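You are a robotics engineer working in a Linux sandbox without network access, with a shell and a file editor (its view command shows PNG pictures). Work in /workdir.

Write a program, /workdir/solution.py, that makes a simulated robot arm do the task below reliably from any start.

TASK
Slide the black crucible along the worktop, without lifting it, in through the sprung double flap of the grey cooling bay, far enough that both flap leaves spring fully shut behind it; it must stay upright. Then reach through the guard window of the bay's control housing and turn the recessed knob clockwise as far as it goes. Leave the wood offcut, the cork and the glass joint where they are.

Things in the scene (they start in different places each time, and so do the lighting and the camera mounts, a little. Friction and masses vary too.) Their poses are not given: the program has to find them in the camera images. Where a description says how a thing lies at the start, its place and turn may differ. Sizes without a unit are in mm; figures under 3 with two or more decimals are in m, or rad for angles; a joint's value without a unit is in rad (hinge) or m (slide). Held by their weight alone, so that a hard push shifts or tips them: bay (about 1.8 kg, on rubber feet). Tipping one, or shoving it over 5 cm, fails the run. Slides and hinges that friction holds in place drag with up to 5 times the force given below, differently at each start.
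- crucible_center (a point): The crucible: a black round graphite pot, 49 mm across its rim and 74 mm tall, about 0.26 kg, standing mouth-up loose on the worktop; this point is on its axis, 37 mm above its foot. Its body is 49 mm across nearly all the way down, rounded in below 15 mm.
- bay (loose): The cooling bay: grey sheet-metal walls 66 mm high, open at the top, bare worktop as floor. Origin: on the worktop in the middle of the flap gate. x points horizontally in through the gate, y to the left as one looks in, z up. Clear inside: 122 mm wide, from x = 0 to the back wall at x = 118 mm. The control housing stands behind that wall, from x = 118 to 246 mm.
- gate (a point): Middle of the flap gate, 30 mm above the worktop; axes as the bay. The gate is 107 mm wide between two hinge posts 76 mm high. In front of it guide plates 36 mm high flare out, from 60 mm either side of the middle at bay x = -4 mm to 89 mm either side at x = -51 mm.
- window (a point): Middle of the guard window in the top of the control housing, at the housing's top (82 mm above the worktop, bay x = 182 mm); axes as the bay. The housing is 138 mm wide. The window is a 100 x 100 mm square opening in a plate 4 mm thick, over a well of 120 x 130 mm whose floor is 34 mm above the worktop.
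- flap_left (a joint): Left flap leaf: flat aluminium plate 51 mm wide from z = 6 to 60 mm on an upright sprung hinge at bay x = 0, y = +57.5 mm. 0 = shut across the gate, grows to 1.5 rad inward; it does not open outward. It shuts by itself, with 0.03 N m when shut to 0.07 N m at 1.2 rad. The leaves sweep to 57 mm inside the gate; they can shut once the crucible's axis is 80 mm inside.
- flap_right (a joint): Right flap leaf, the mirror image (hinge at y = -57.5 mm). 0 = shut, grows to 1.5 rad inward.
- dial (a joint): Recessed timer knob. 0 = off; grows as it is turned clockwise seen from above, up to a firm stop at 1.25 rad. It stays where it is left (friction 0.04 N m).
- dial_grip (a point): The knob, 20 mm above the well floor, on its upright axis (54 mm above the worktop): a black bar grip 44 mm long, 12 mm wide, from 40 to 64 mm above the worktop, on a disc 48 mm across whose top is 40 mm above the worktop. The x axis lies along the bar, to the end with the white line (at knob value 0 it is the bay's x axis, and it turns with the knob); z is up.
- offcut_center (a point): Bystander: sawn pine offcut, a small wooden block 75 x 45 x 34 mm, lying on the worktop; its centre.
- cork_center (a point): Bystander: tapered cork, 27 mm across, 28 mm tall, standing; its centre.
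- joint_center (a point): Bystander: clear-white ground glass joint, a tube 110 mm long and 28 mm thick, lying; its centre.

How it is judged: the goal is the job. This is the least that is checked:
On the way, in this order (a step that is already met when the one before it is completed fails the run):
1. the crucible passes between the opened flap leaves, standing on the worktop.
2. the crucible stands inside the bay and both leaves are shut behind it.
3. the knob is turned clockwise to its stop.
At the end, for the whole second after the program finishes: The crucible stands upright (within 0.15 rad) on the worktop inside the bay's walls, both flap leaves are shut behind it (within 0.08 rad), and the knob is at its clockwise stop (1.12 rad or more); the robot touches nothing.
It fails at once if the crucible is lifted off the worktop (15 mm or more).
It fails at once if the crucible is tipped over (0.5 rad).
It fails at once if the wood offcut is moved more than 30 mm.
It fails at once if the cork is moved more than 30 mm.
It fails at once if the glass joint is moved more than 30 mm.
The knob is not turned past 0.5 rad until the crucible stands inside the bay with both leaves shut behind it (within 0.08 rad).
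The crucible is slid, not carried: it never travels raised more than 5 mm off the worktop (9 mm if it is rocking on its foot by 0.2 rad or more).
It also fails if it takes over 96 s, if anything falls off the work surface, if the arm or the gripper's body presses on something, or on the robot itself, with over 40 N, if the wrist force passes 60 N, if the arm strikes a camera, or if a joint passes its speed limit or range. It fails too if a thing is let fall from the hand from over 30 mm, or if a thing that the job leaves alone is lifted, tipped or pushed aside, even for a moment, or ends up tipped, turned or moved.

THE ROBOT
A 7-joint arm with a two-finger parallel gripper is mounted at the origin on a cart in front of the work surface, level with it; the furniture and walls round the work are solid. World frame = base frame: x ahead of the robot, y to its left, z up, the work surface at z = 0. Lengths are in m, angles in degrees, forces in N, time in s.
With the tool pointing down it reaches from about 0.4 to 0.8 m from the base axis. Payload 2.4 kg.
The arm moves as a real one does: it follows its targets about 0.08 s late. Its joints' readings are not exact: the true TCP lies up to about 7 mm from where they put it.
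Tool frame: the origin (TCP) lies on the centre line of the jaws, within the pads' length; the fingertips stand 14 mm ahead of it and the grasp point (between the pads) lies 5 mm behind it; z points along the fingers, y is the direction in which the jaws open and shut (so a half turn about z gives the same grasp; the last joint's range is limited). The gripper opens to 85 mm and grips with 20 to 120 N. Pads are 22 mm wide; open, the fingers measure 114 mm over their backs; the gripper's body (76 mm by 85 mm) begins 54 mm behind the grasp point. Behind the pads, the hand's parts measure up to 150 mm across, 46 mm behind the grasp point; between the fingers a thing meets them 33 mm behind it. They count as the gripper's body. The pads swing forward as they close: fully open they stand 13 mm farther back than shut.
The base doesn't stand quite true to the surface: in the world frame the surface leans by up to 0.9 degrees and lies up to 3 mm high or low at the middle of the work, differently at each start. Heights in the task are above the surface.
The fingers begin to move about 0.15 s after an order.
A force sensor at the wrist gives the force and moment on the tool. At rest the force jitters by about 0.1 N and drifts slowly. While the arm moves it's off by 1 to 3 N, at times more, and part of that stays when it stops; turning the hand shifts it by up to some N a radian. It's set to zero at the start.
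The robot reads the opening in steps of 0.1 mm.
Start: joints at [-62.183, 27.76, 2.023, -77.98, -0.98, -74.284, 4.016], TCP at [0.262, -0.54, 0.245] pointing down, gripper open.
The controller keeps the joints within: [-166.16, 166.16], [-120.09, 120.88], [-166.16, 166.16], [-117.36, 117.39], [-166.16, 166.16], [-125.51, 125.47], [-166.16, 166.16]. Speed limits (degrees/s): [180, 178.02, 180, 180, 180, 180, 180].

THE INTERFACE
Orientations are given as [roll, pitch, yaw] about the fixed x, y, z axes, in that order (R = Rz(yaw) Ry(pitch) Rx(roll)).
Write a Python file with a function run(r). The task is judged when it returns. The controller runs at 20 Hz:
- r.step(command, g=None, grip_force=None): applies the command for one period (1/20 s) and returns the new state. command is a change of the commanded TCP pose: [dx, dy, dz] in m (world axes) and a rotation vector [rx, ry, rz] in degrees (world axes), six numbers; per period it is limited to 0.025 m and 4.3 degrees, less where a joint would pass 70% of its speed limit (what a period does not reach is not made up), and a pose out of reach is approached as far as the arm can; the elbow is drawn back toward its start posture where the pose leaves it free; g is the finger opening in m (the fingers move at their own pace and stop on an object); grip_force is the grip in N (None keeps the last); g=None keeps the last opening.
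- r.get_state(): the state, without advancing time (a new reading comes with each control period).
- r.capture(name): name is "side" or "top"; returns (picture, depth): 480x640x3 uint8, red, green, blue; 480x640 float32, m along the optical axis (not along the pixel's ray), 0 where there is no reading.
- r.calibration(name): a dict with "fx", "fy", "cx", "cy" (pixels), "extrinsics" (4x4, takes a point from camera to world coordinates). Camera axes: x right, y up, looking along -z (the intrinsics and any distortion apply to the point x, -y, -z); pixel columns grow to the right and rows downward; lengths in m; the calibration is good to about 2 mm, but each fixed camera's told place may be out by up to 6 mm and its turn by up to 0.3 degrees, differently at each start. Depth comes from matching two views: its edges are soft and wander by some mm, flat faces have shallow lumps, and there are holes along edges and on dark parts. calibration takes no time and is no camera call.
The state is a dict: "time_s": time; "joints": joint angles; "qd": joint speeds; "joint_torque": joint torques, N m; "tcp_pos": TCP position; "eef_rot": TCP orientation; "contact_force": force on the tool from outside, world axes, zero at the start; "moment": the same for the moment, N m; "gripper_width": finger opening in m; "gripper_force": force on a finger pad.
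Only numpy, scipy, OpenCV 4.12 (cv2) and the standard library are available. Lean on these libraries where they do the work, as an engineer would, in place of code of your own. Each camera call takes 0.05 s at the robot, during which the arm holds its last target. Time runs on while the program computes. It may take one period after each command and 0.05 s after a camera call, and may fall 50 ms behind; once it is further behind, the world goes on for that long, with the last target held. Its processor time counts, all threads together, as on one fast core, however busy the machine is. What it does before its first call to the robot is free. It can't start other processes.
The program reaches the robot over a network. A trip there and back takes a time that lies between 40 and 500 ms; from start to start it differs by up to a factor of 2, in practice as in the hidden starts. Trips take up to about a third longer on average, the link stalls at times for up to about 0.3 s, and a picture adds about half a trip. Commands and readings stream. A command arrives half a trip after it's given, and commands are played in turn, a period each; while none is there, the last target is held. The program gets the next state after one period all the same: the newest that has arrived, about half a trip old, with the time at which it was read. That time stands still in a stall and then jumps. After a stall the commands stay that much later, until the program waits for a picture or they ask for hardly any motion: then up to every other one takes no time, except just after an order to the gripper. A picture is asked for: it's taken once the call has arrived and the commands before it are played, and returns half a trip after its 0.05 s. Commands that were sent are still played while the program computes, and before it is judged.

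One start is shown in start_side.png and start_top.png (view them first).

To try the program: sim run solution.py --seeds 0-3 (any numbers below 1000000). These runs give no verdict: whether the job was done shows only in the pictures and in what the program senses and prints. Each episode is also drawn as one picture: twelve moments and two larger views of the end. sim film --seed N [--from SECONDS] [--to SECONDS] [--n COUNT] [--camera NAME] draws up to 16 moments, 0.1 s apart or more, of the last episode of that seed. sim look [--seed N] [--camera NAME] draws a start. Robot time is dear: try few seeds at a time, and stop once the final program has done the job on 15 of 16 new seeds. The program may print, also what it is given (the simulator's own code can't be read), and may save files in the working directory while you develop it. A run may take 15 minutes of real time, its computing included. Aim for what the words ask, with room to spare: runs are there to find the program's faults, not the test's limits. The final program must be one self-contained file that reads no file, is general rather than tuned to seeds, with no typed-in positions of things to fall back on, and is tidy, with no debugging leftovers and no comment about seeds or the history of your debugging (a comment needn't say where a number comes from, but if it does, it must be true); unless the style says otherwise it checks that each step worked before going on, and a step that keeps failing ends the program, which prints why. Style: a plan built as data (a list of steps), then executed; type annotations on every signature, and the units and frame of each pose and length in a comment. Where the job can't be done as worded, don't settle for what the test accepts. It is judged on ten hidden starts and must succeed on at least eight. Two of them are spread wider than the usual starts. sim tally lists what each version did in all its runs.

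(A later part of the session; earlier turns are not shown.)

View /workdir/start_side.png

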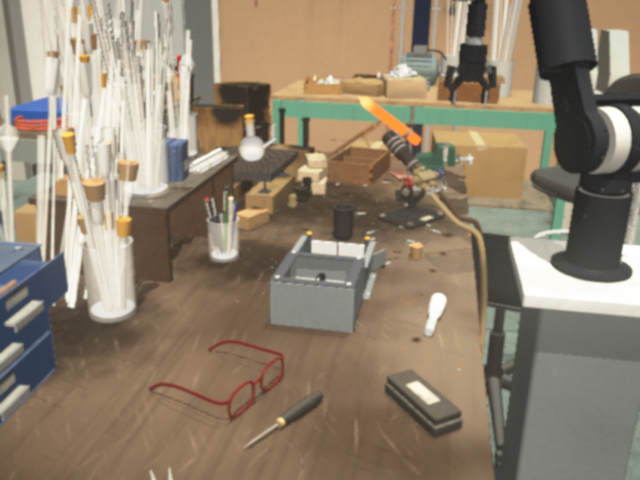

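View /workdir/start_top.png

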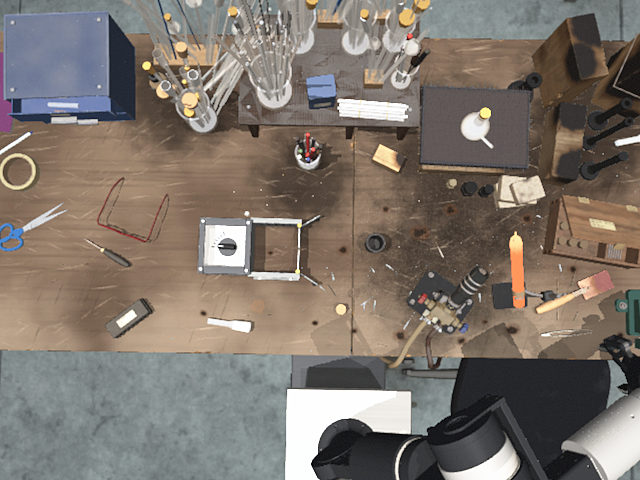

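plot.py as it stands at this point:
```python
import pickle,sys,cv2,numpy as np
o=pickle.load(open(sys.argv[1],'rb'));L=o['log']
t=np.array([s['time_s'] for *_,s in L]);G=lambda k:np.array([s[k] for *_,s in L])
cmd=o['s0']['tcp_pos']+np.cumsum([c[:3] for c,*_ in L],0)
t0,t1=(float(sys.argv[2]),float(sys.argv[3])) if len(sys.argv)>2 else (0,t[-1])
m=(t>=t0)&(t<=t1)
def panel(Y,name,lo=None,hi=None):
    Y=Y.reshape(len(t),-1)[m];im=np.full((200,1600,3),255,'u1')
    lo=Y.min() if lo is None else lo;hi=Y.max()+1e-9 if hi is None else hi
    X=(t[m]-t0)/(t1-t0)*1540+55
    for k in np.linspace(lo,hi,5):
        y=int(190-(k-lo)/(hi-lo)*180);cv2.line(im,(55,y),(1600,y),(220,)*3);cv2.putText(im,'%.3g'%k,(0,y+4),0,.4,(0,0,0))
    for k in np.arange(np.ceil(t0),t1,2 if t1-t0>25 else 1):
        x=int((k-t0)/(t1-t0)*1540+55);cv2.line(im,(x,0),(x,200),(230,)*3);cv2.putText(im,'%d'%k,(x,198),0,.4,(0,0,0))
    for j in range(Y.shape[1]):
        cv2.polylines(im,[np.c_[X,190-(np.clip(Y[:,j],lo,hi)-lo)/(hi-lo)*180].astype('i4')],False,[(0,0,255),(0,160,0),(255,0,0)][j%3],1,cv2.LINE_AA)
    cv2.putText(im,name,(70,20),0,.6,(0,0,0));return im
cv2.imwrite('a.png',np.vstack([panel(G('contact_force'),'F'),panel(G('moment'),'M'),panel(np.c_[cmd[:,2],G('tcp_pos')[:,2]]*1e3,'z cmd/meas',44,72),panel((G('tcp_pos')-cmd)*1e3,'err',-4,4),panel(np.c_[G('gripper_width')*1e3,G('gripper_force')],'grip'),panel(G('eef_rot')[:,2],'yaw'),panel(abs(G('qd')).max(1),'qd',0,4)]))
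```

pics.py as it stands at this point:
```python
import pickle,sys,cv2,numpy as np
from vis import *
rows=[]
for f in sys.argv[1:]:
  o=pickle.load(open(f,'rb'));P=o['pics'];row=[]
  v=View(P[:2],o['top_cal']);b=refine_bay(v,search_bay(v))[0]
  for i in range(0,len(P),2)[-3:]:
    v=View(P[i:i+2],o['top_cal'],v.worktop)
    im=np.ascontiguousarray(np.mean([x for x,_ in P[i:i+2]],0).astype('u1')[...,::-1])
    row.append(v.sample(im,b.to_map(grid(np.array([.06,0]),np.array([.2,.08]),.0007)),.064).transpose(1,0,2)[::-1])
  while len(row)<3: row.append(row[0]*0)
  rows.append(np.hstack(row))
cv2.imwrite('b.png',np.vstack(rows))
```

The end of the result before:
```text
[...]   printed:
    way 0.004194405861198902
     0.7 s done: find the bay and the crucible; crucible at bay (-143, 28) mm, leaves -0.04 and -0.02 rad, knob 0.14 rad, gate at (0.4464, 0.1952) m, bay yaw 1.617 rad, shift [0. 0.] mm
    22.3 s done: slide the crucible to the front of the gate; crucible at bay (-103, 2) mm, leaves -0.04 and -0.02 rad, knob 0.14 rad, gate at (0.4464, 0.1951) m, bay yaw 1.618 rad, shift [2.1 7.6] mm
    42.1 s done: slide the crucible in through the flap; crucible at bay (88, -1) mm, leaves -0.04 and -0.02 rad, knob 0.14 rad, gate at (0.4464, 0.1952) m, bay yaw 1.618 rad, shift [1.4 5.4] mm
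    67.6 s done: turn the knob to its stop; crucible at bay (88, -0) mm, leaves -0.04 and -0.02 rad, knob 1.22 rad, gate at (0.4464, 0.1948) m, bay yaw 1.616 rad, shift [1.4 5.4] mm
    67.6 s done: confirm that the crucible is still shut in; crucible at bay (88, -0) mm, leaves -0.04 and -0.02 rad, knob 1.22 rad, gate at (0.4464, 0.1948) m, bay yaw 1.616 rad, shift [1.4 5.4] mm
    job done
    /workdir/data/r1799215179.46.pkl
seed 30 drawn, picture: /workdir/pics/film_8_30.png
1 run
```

```bash
cd /workdir; python3 plot.py data/r1799215179.46.pkl; cp a.png c.png; python3 plot.py data/r1799214906.09.pkl; python3 pics.py data/r1799214906.09.pkl data/r1799215037.87.pkl data/r1799215179.46.pkl
```

View /workdir/a.png

View /workdir/c.png

View /workdir/b.png

View /workdir/pics/film_6_11.png

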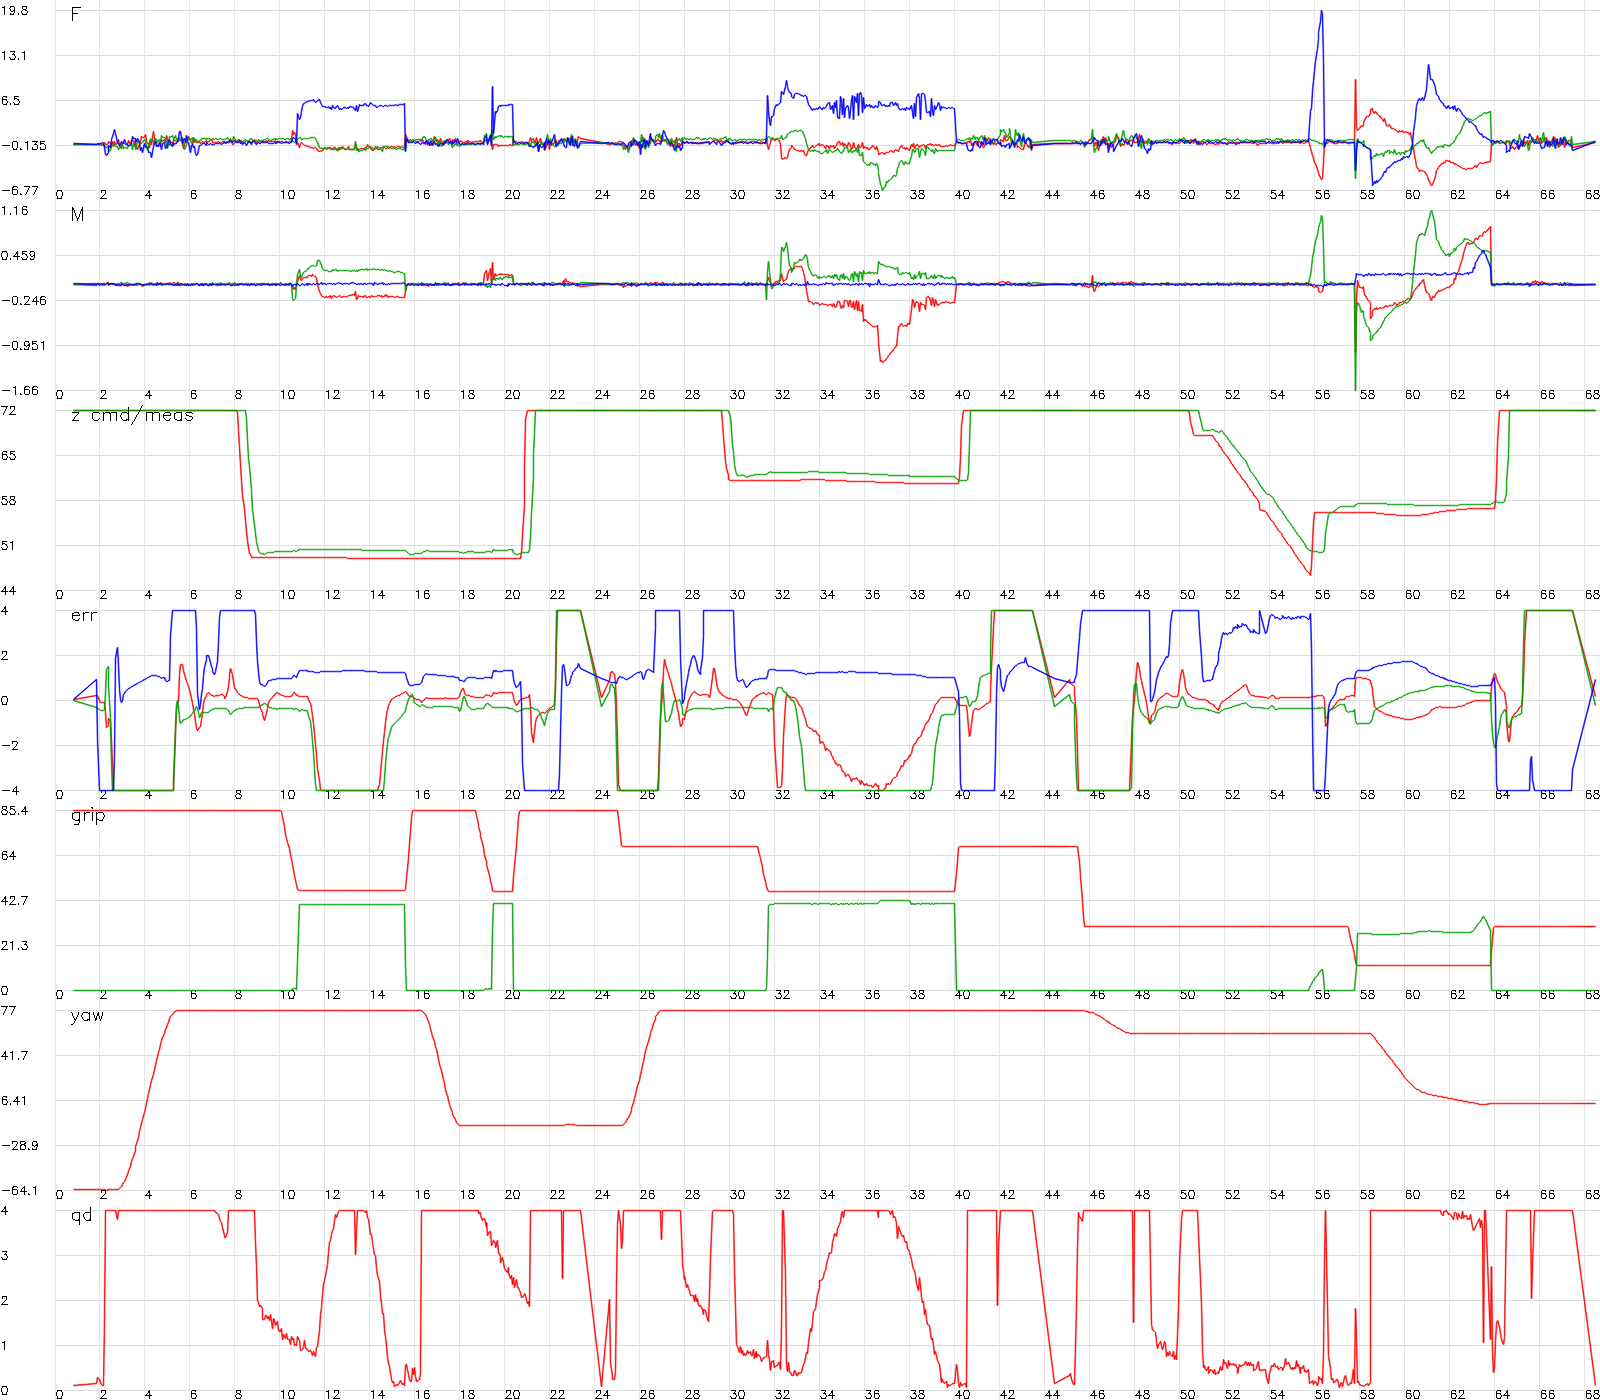

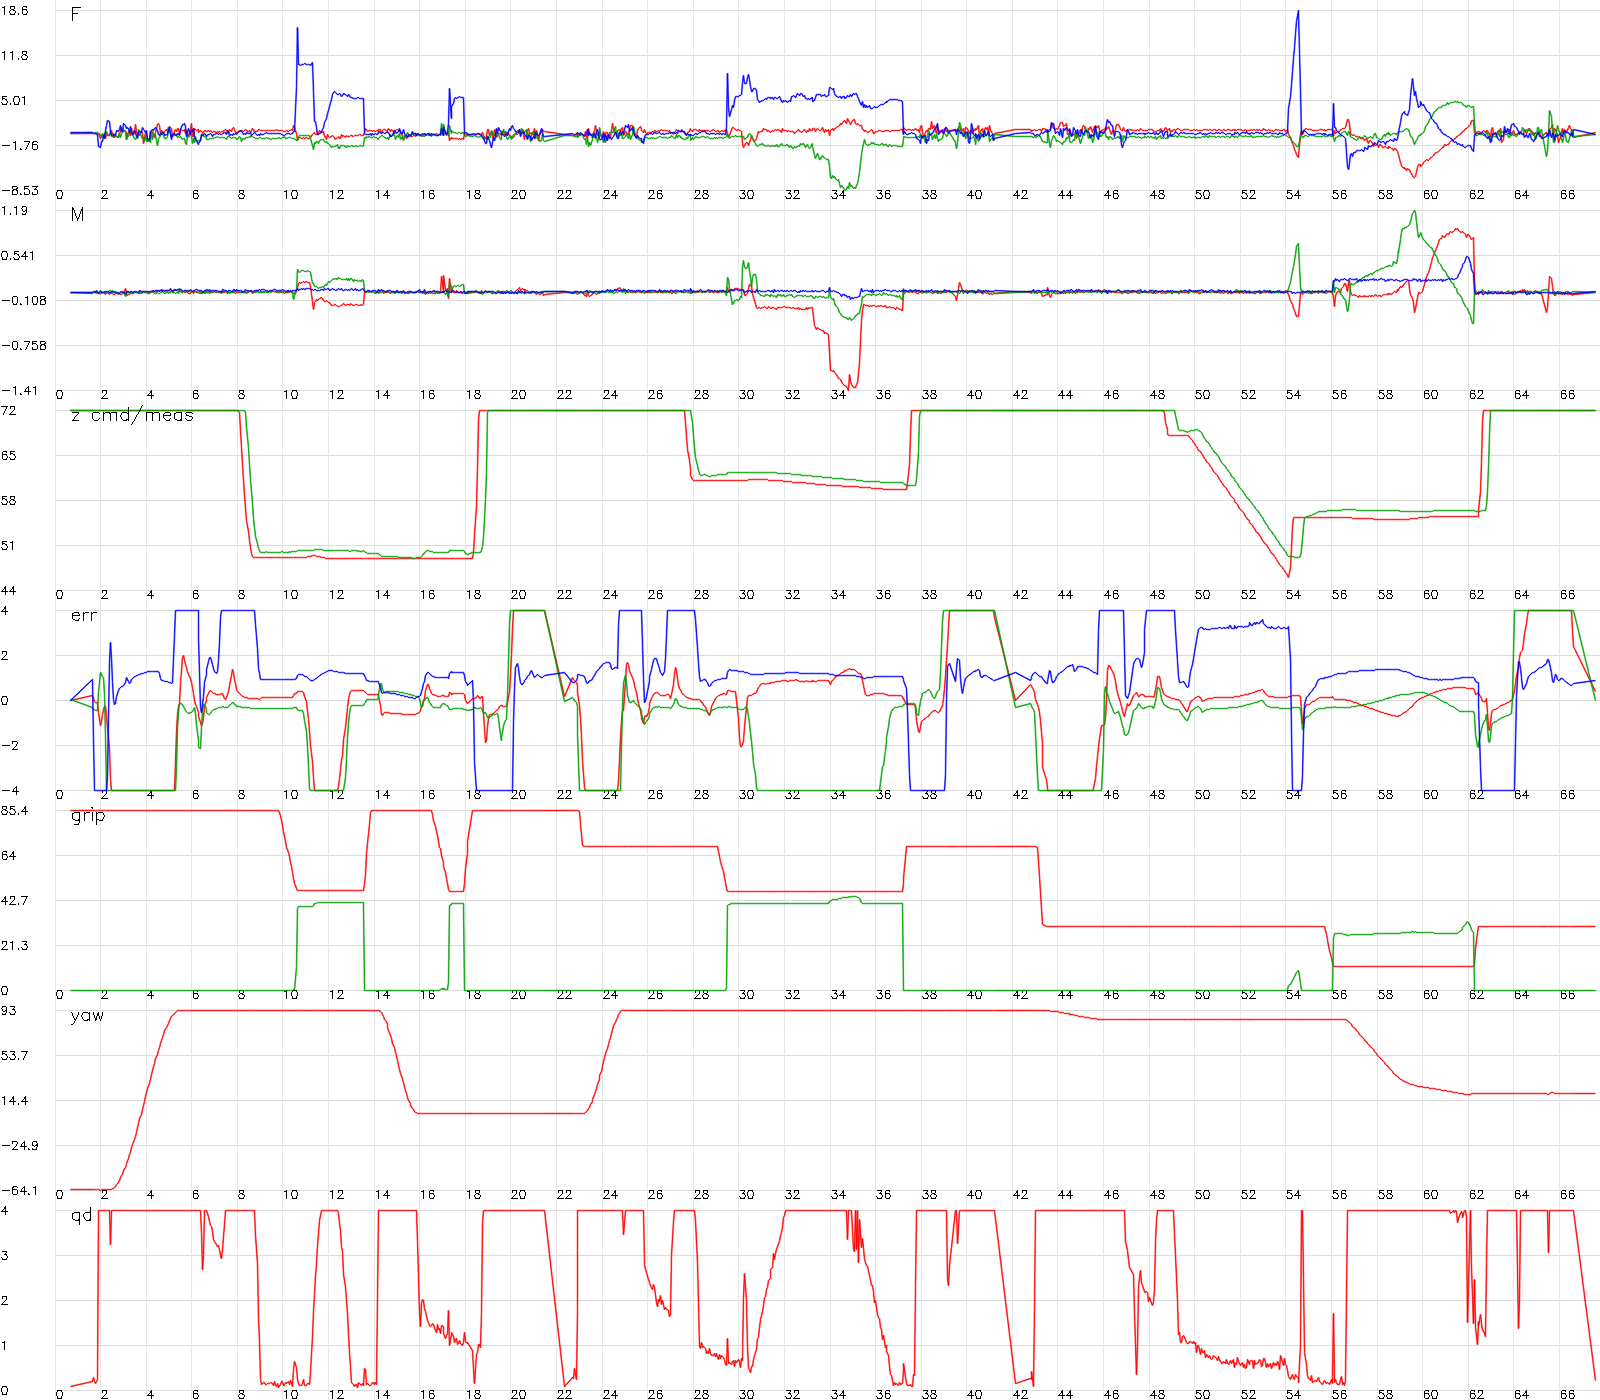

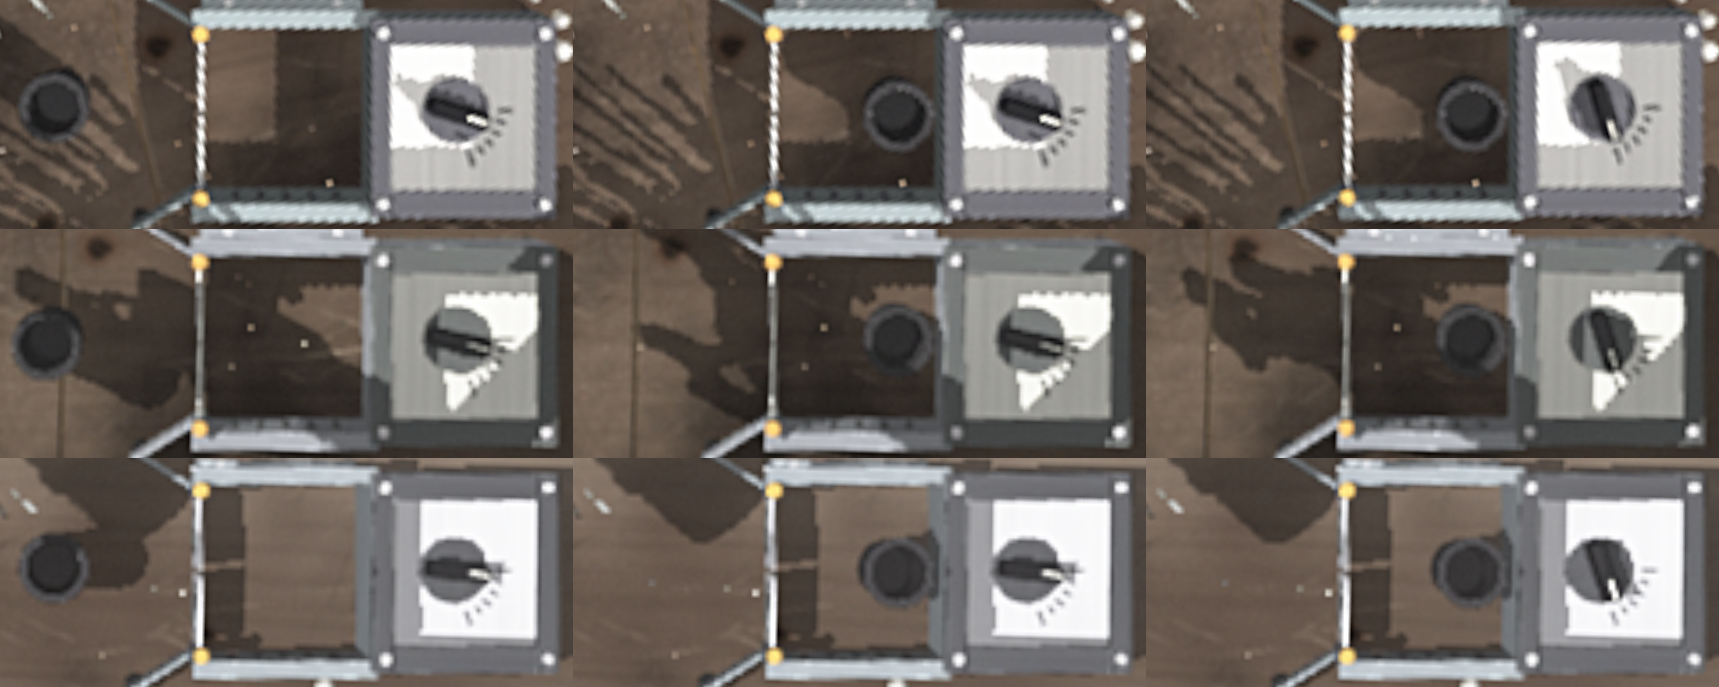

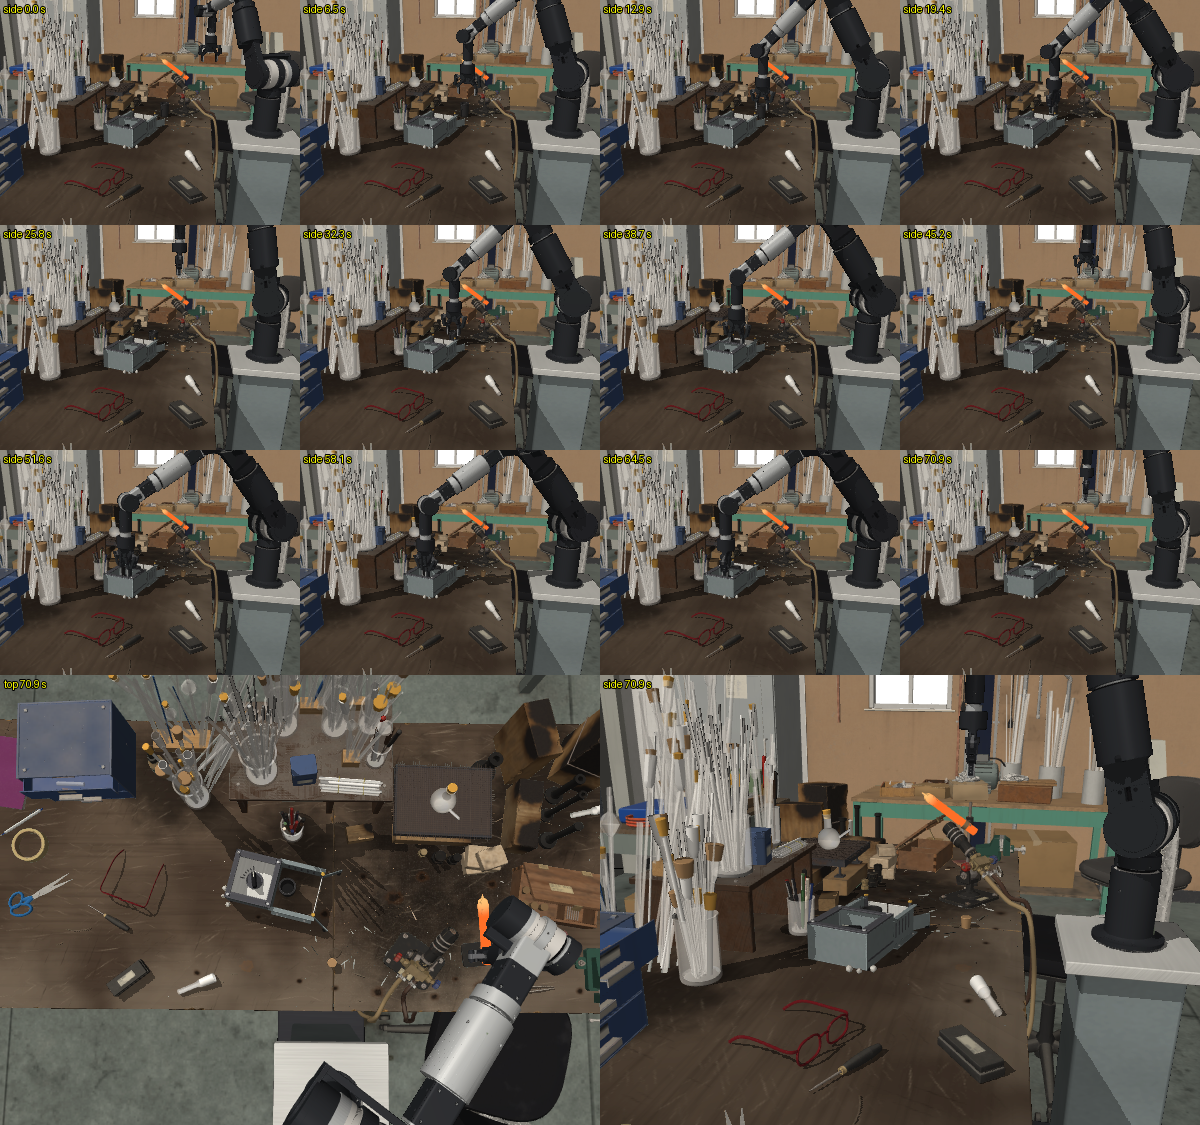

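```bash
cd /workdir; cat > sc.py <<'E'
import pickle,glob,numpy as np,vis
from vis import *
op=vis.peak; sc=[]
def pk(s):
    r=op(s);sc.append((r,s));return r
vis.peak=pk
for f in sorted(glob.glob('data/r*.pkl')):
    o=pickle.load(open(f,'rb'));P=o['pics'];w=None;out=[]
    for i,(g,rad) in zip(range(0,len(P),2),[(FORECOURT,.15),(STAGING,.05),(BERTH,.05),(BERTH,.05)]):
        v=View(P[i:i+2],o['top_cal'],w);w=v.worktop
        if i==0:b=search_bay(v)
        sc.clear();b,k=refine_bay(v,b);ks=sc[2][0][1];sc.clear();c=find_crucible(v,b.to_map(g),rad)
        (ix,val),s=sc[0];s=s.copy();s[max(0,ix[0]-30):ix[0]+30,max(0,ix[1]-30):ix[1]+30]=0
        out.append('k%.2f c%.2f/%.2f'%(ks,sc[1][0][1],s.max()))
    print(out)
E
python3 sc.py
seq 100 179 | xargs -P4 -I{} sim look --seed {} --camera top >/dev/null
cat > cork.py <<'E'
import cv2,numpy as np
R=[]
for s in list(range(1,31))+list(range(100,180)):
    im=cv2.imread(f'pics/look_{s}.png').astype('f4');b,g,r=cv2.split(im)
    def best(f,rad,box,kill=None):
        k=np.zeros((41,41),'f4');cv2.circle(k,(20,20),rad,1,-1);o=np.zeros_like(k);cv2.circle(o,(20,20),rad+4,1,-1);o-=k
        q=cv2.filter2D(f,-1,k/k.sum()-o/o.sum());m=np.full(q.shape,-9e9);m[box]=q[box]
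        if kill is not None: cv2.circle(m,tuple(map(int,kill)),8,-9e9,-1)
        return np.array(np.unravel_index(m.argmax(),m.shape)[::-1],float)
    gr=(b-r)/(b+g+r+10);y=np.minimum(r,g)-b
    p1=best(y,2,np.s_[185:320,235:365]);p2=best(y,2,np.s_[185:320,235:365],p1);gate=(p1+p2)/2
    c=best(gr-np.log(b+g+r)*.03,10,np.s_[175:305,int(gate[0])+35:int(gate[0])+95]);ck=best(r-b,5,np.s_[255:345,270:375])
    d=gate-c;t=np.clip((ck-c)@d/(d@d),0,1);R.append((np.linalg.norm(c+t*d-ck)*2.55,s,np.linalg.norm(p1-p2),np.linalg.norm(d)*2.45))
R=[x for x in R if 44<x[2]<50];R.sort();print(len(R),[(round(a),s) for a,s,*_ in R[:12]],min(x[3] for x in R),max(x[3] for x in R))
im=[cv2.imread(f'pics/look_{x[1]}.png')[120:360,110:470] for x in R[:12]]
cv2.imwrite('m.png',np.vstack([np.hstack(im[i:i+4]) for i in range(0,12,4)]))
E
python3 cork.py
```

View /workdir/m.png

```text
['k0.70 c0.84/0.15', 'k0.71 c0.80/0.18', 'k0.71 c0.41/0.27', 'k0.77 c0.43/0.24']
['k0.73 c0.67/0.32', 'k0.74 c0.70/0.18', 'k0.74 c0.62/0.22', 'k0.75 c0.63/0.16']
['k0.74 c0.69/0.23', 'k0.77 c0.73/0.19', 'k0.77 c0.64/0.19', 'k0.78 c0.63/0.20']
['k0.74 c0.73/0.15', 'k0.74 c0.83/0.15', 'k0.74 c0.50/0.13', 'k0.79 c0.52/0.13']
/workdir/cork.py:12: RuntimeWarning: divide by zero encountered in log
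  c=best(gr-np.log(b+g+r)*.03,10,np.s_[175:305,int(gate[0])+35:int(gate[0])+95]);ck=best(r-b,5,np.s_[255:345,270:375])
[ WARN:0@3.625] global loadsave.cpp:275 findDecoder imread_('pics/look_111.png'): can't open/read file: check file path/integrity
Traceback (most recent call last):
  File "/workdir/cork.py", line 4, in <module>
    im=cv2.imread(f'pics/look_{s}.png').astype('f4');b,g,r=cv2.split(im)
       ^^^^^^^^^^^^^^^^^^^^^^^^^^^^^^^^^^^^^^^
AttributeError: 'NoneType' object has no attribute 'astype'
```

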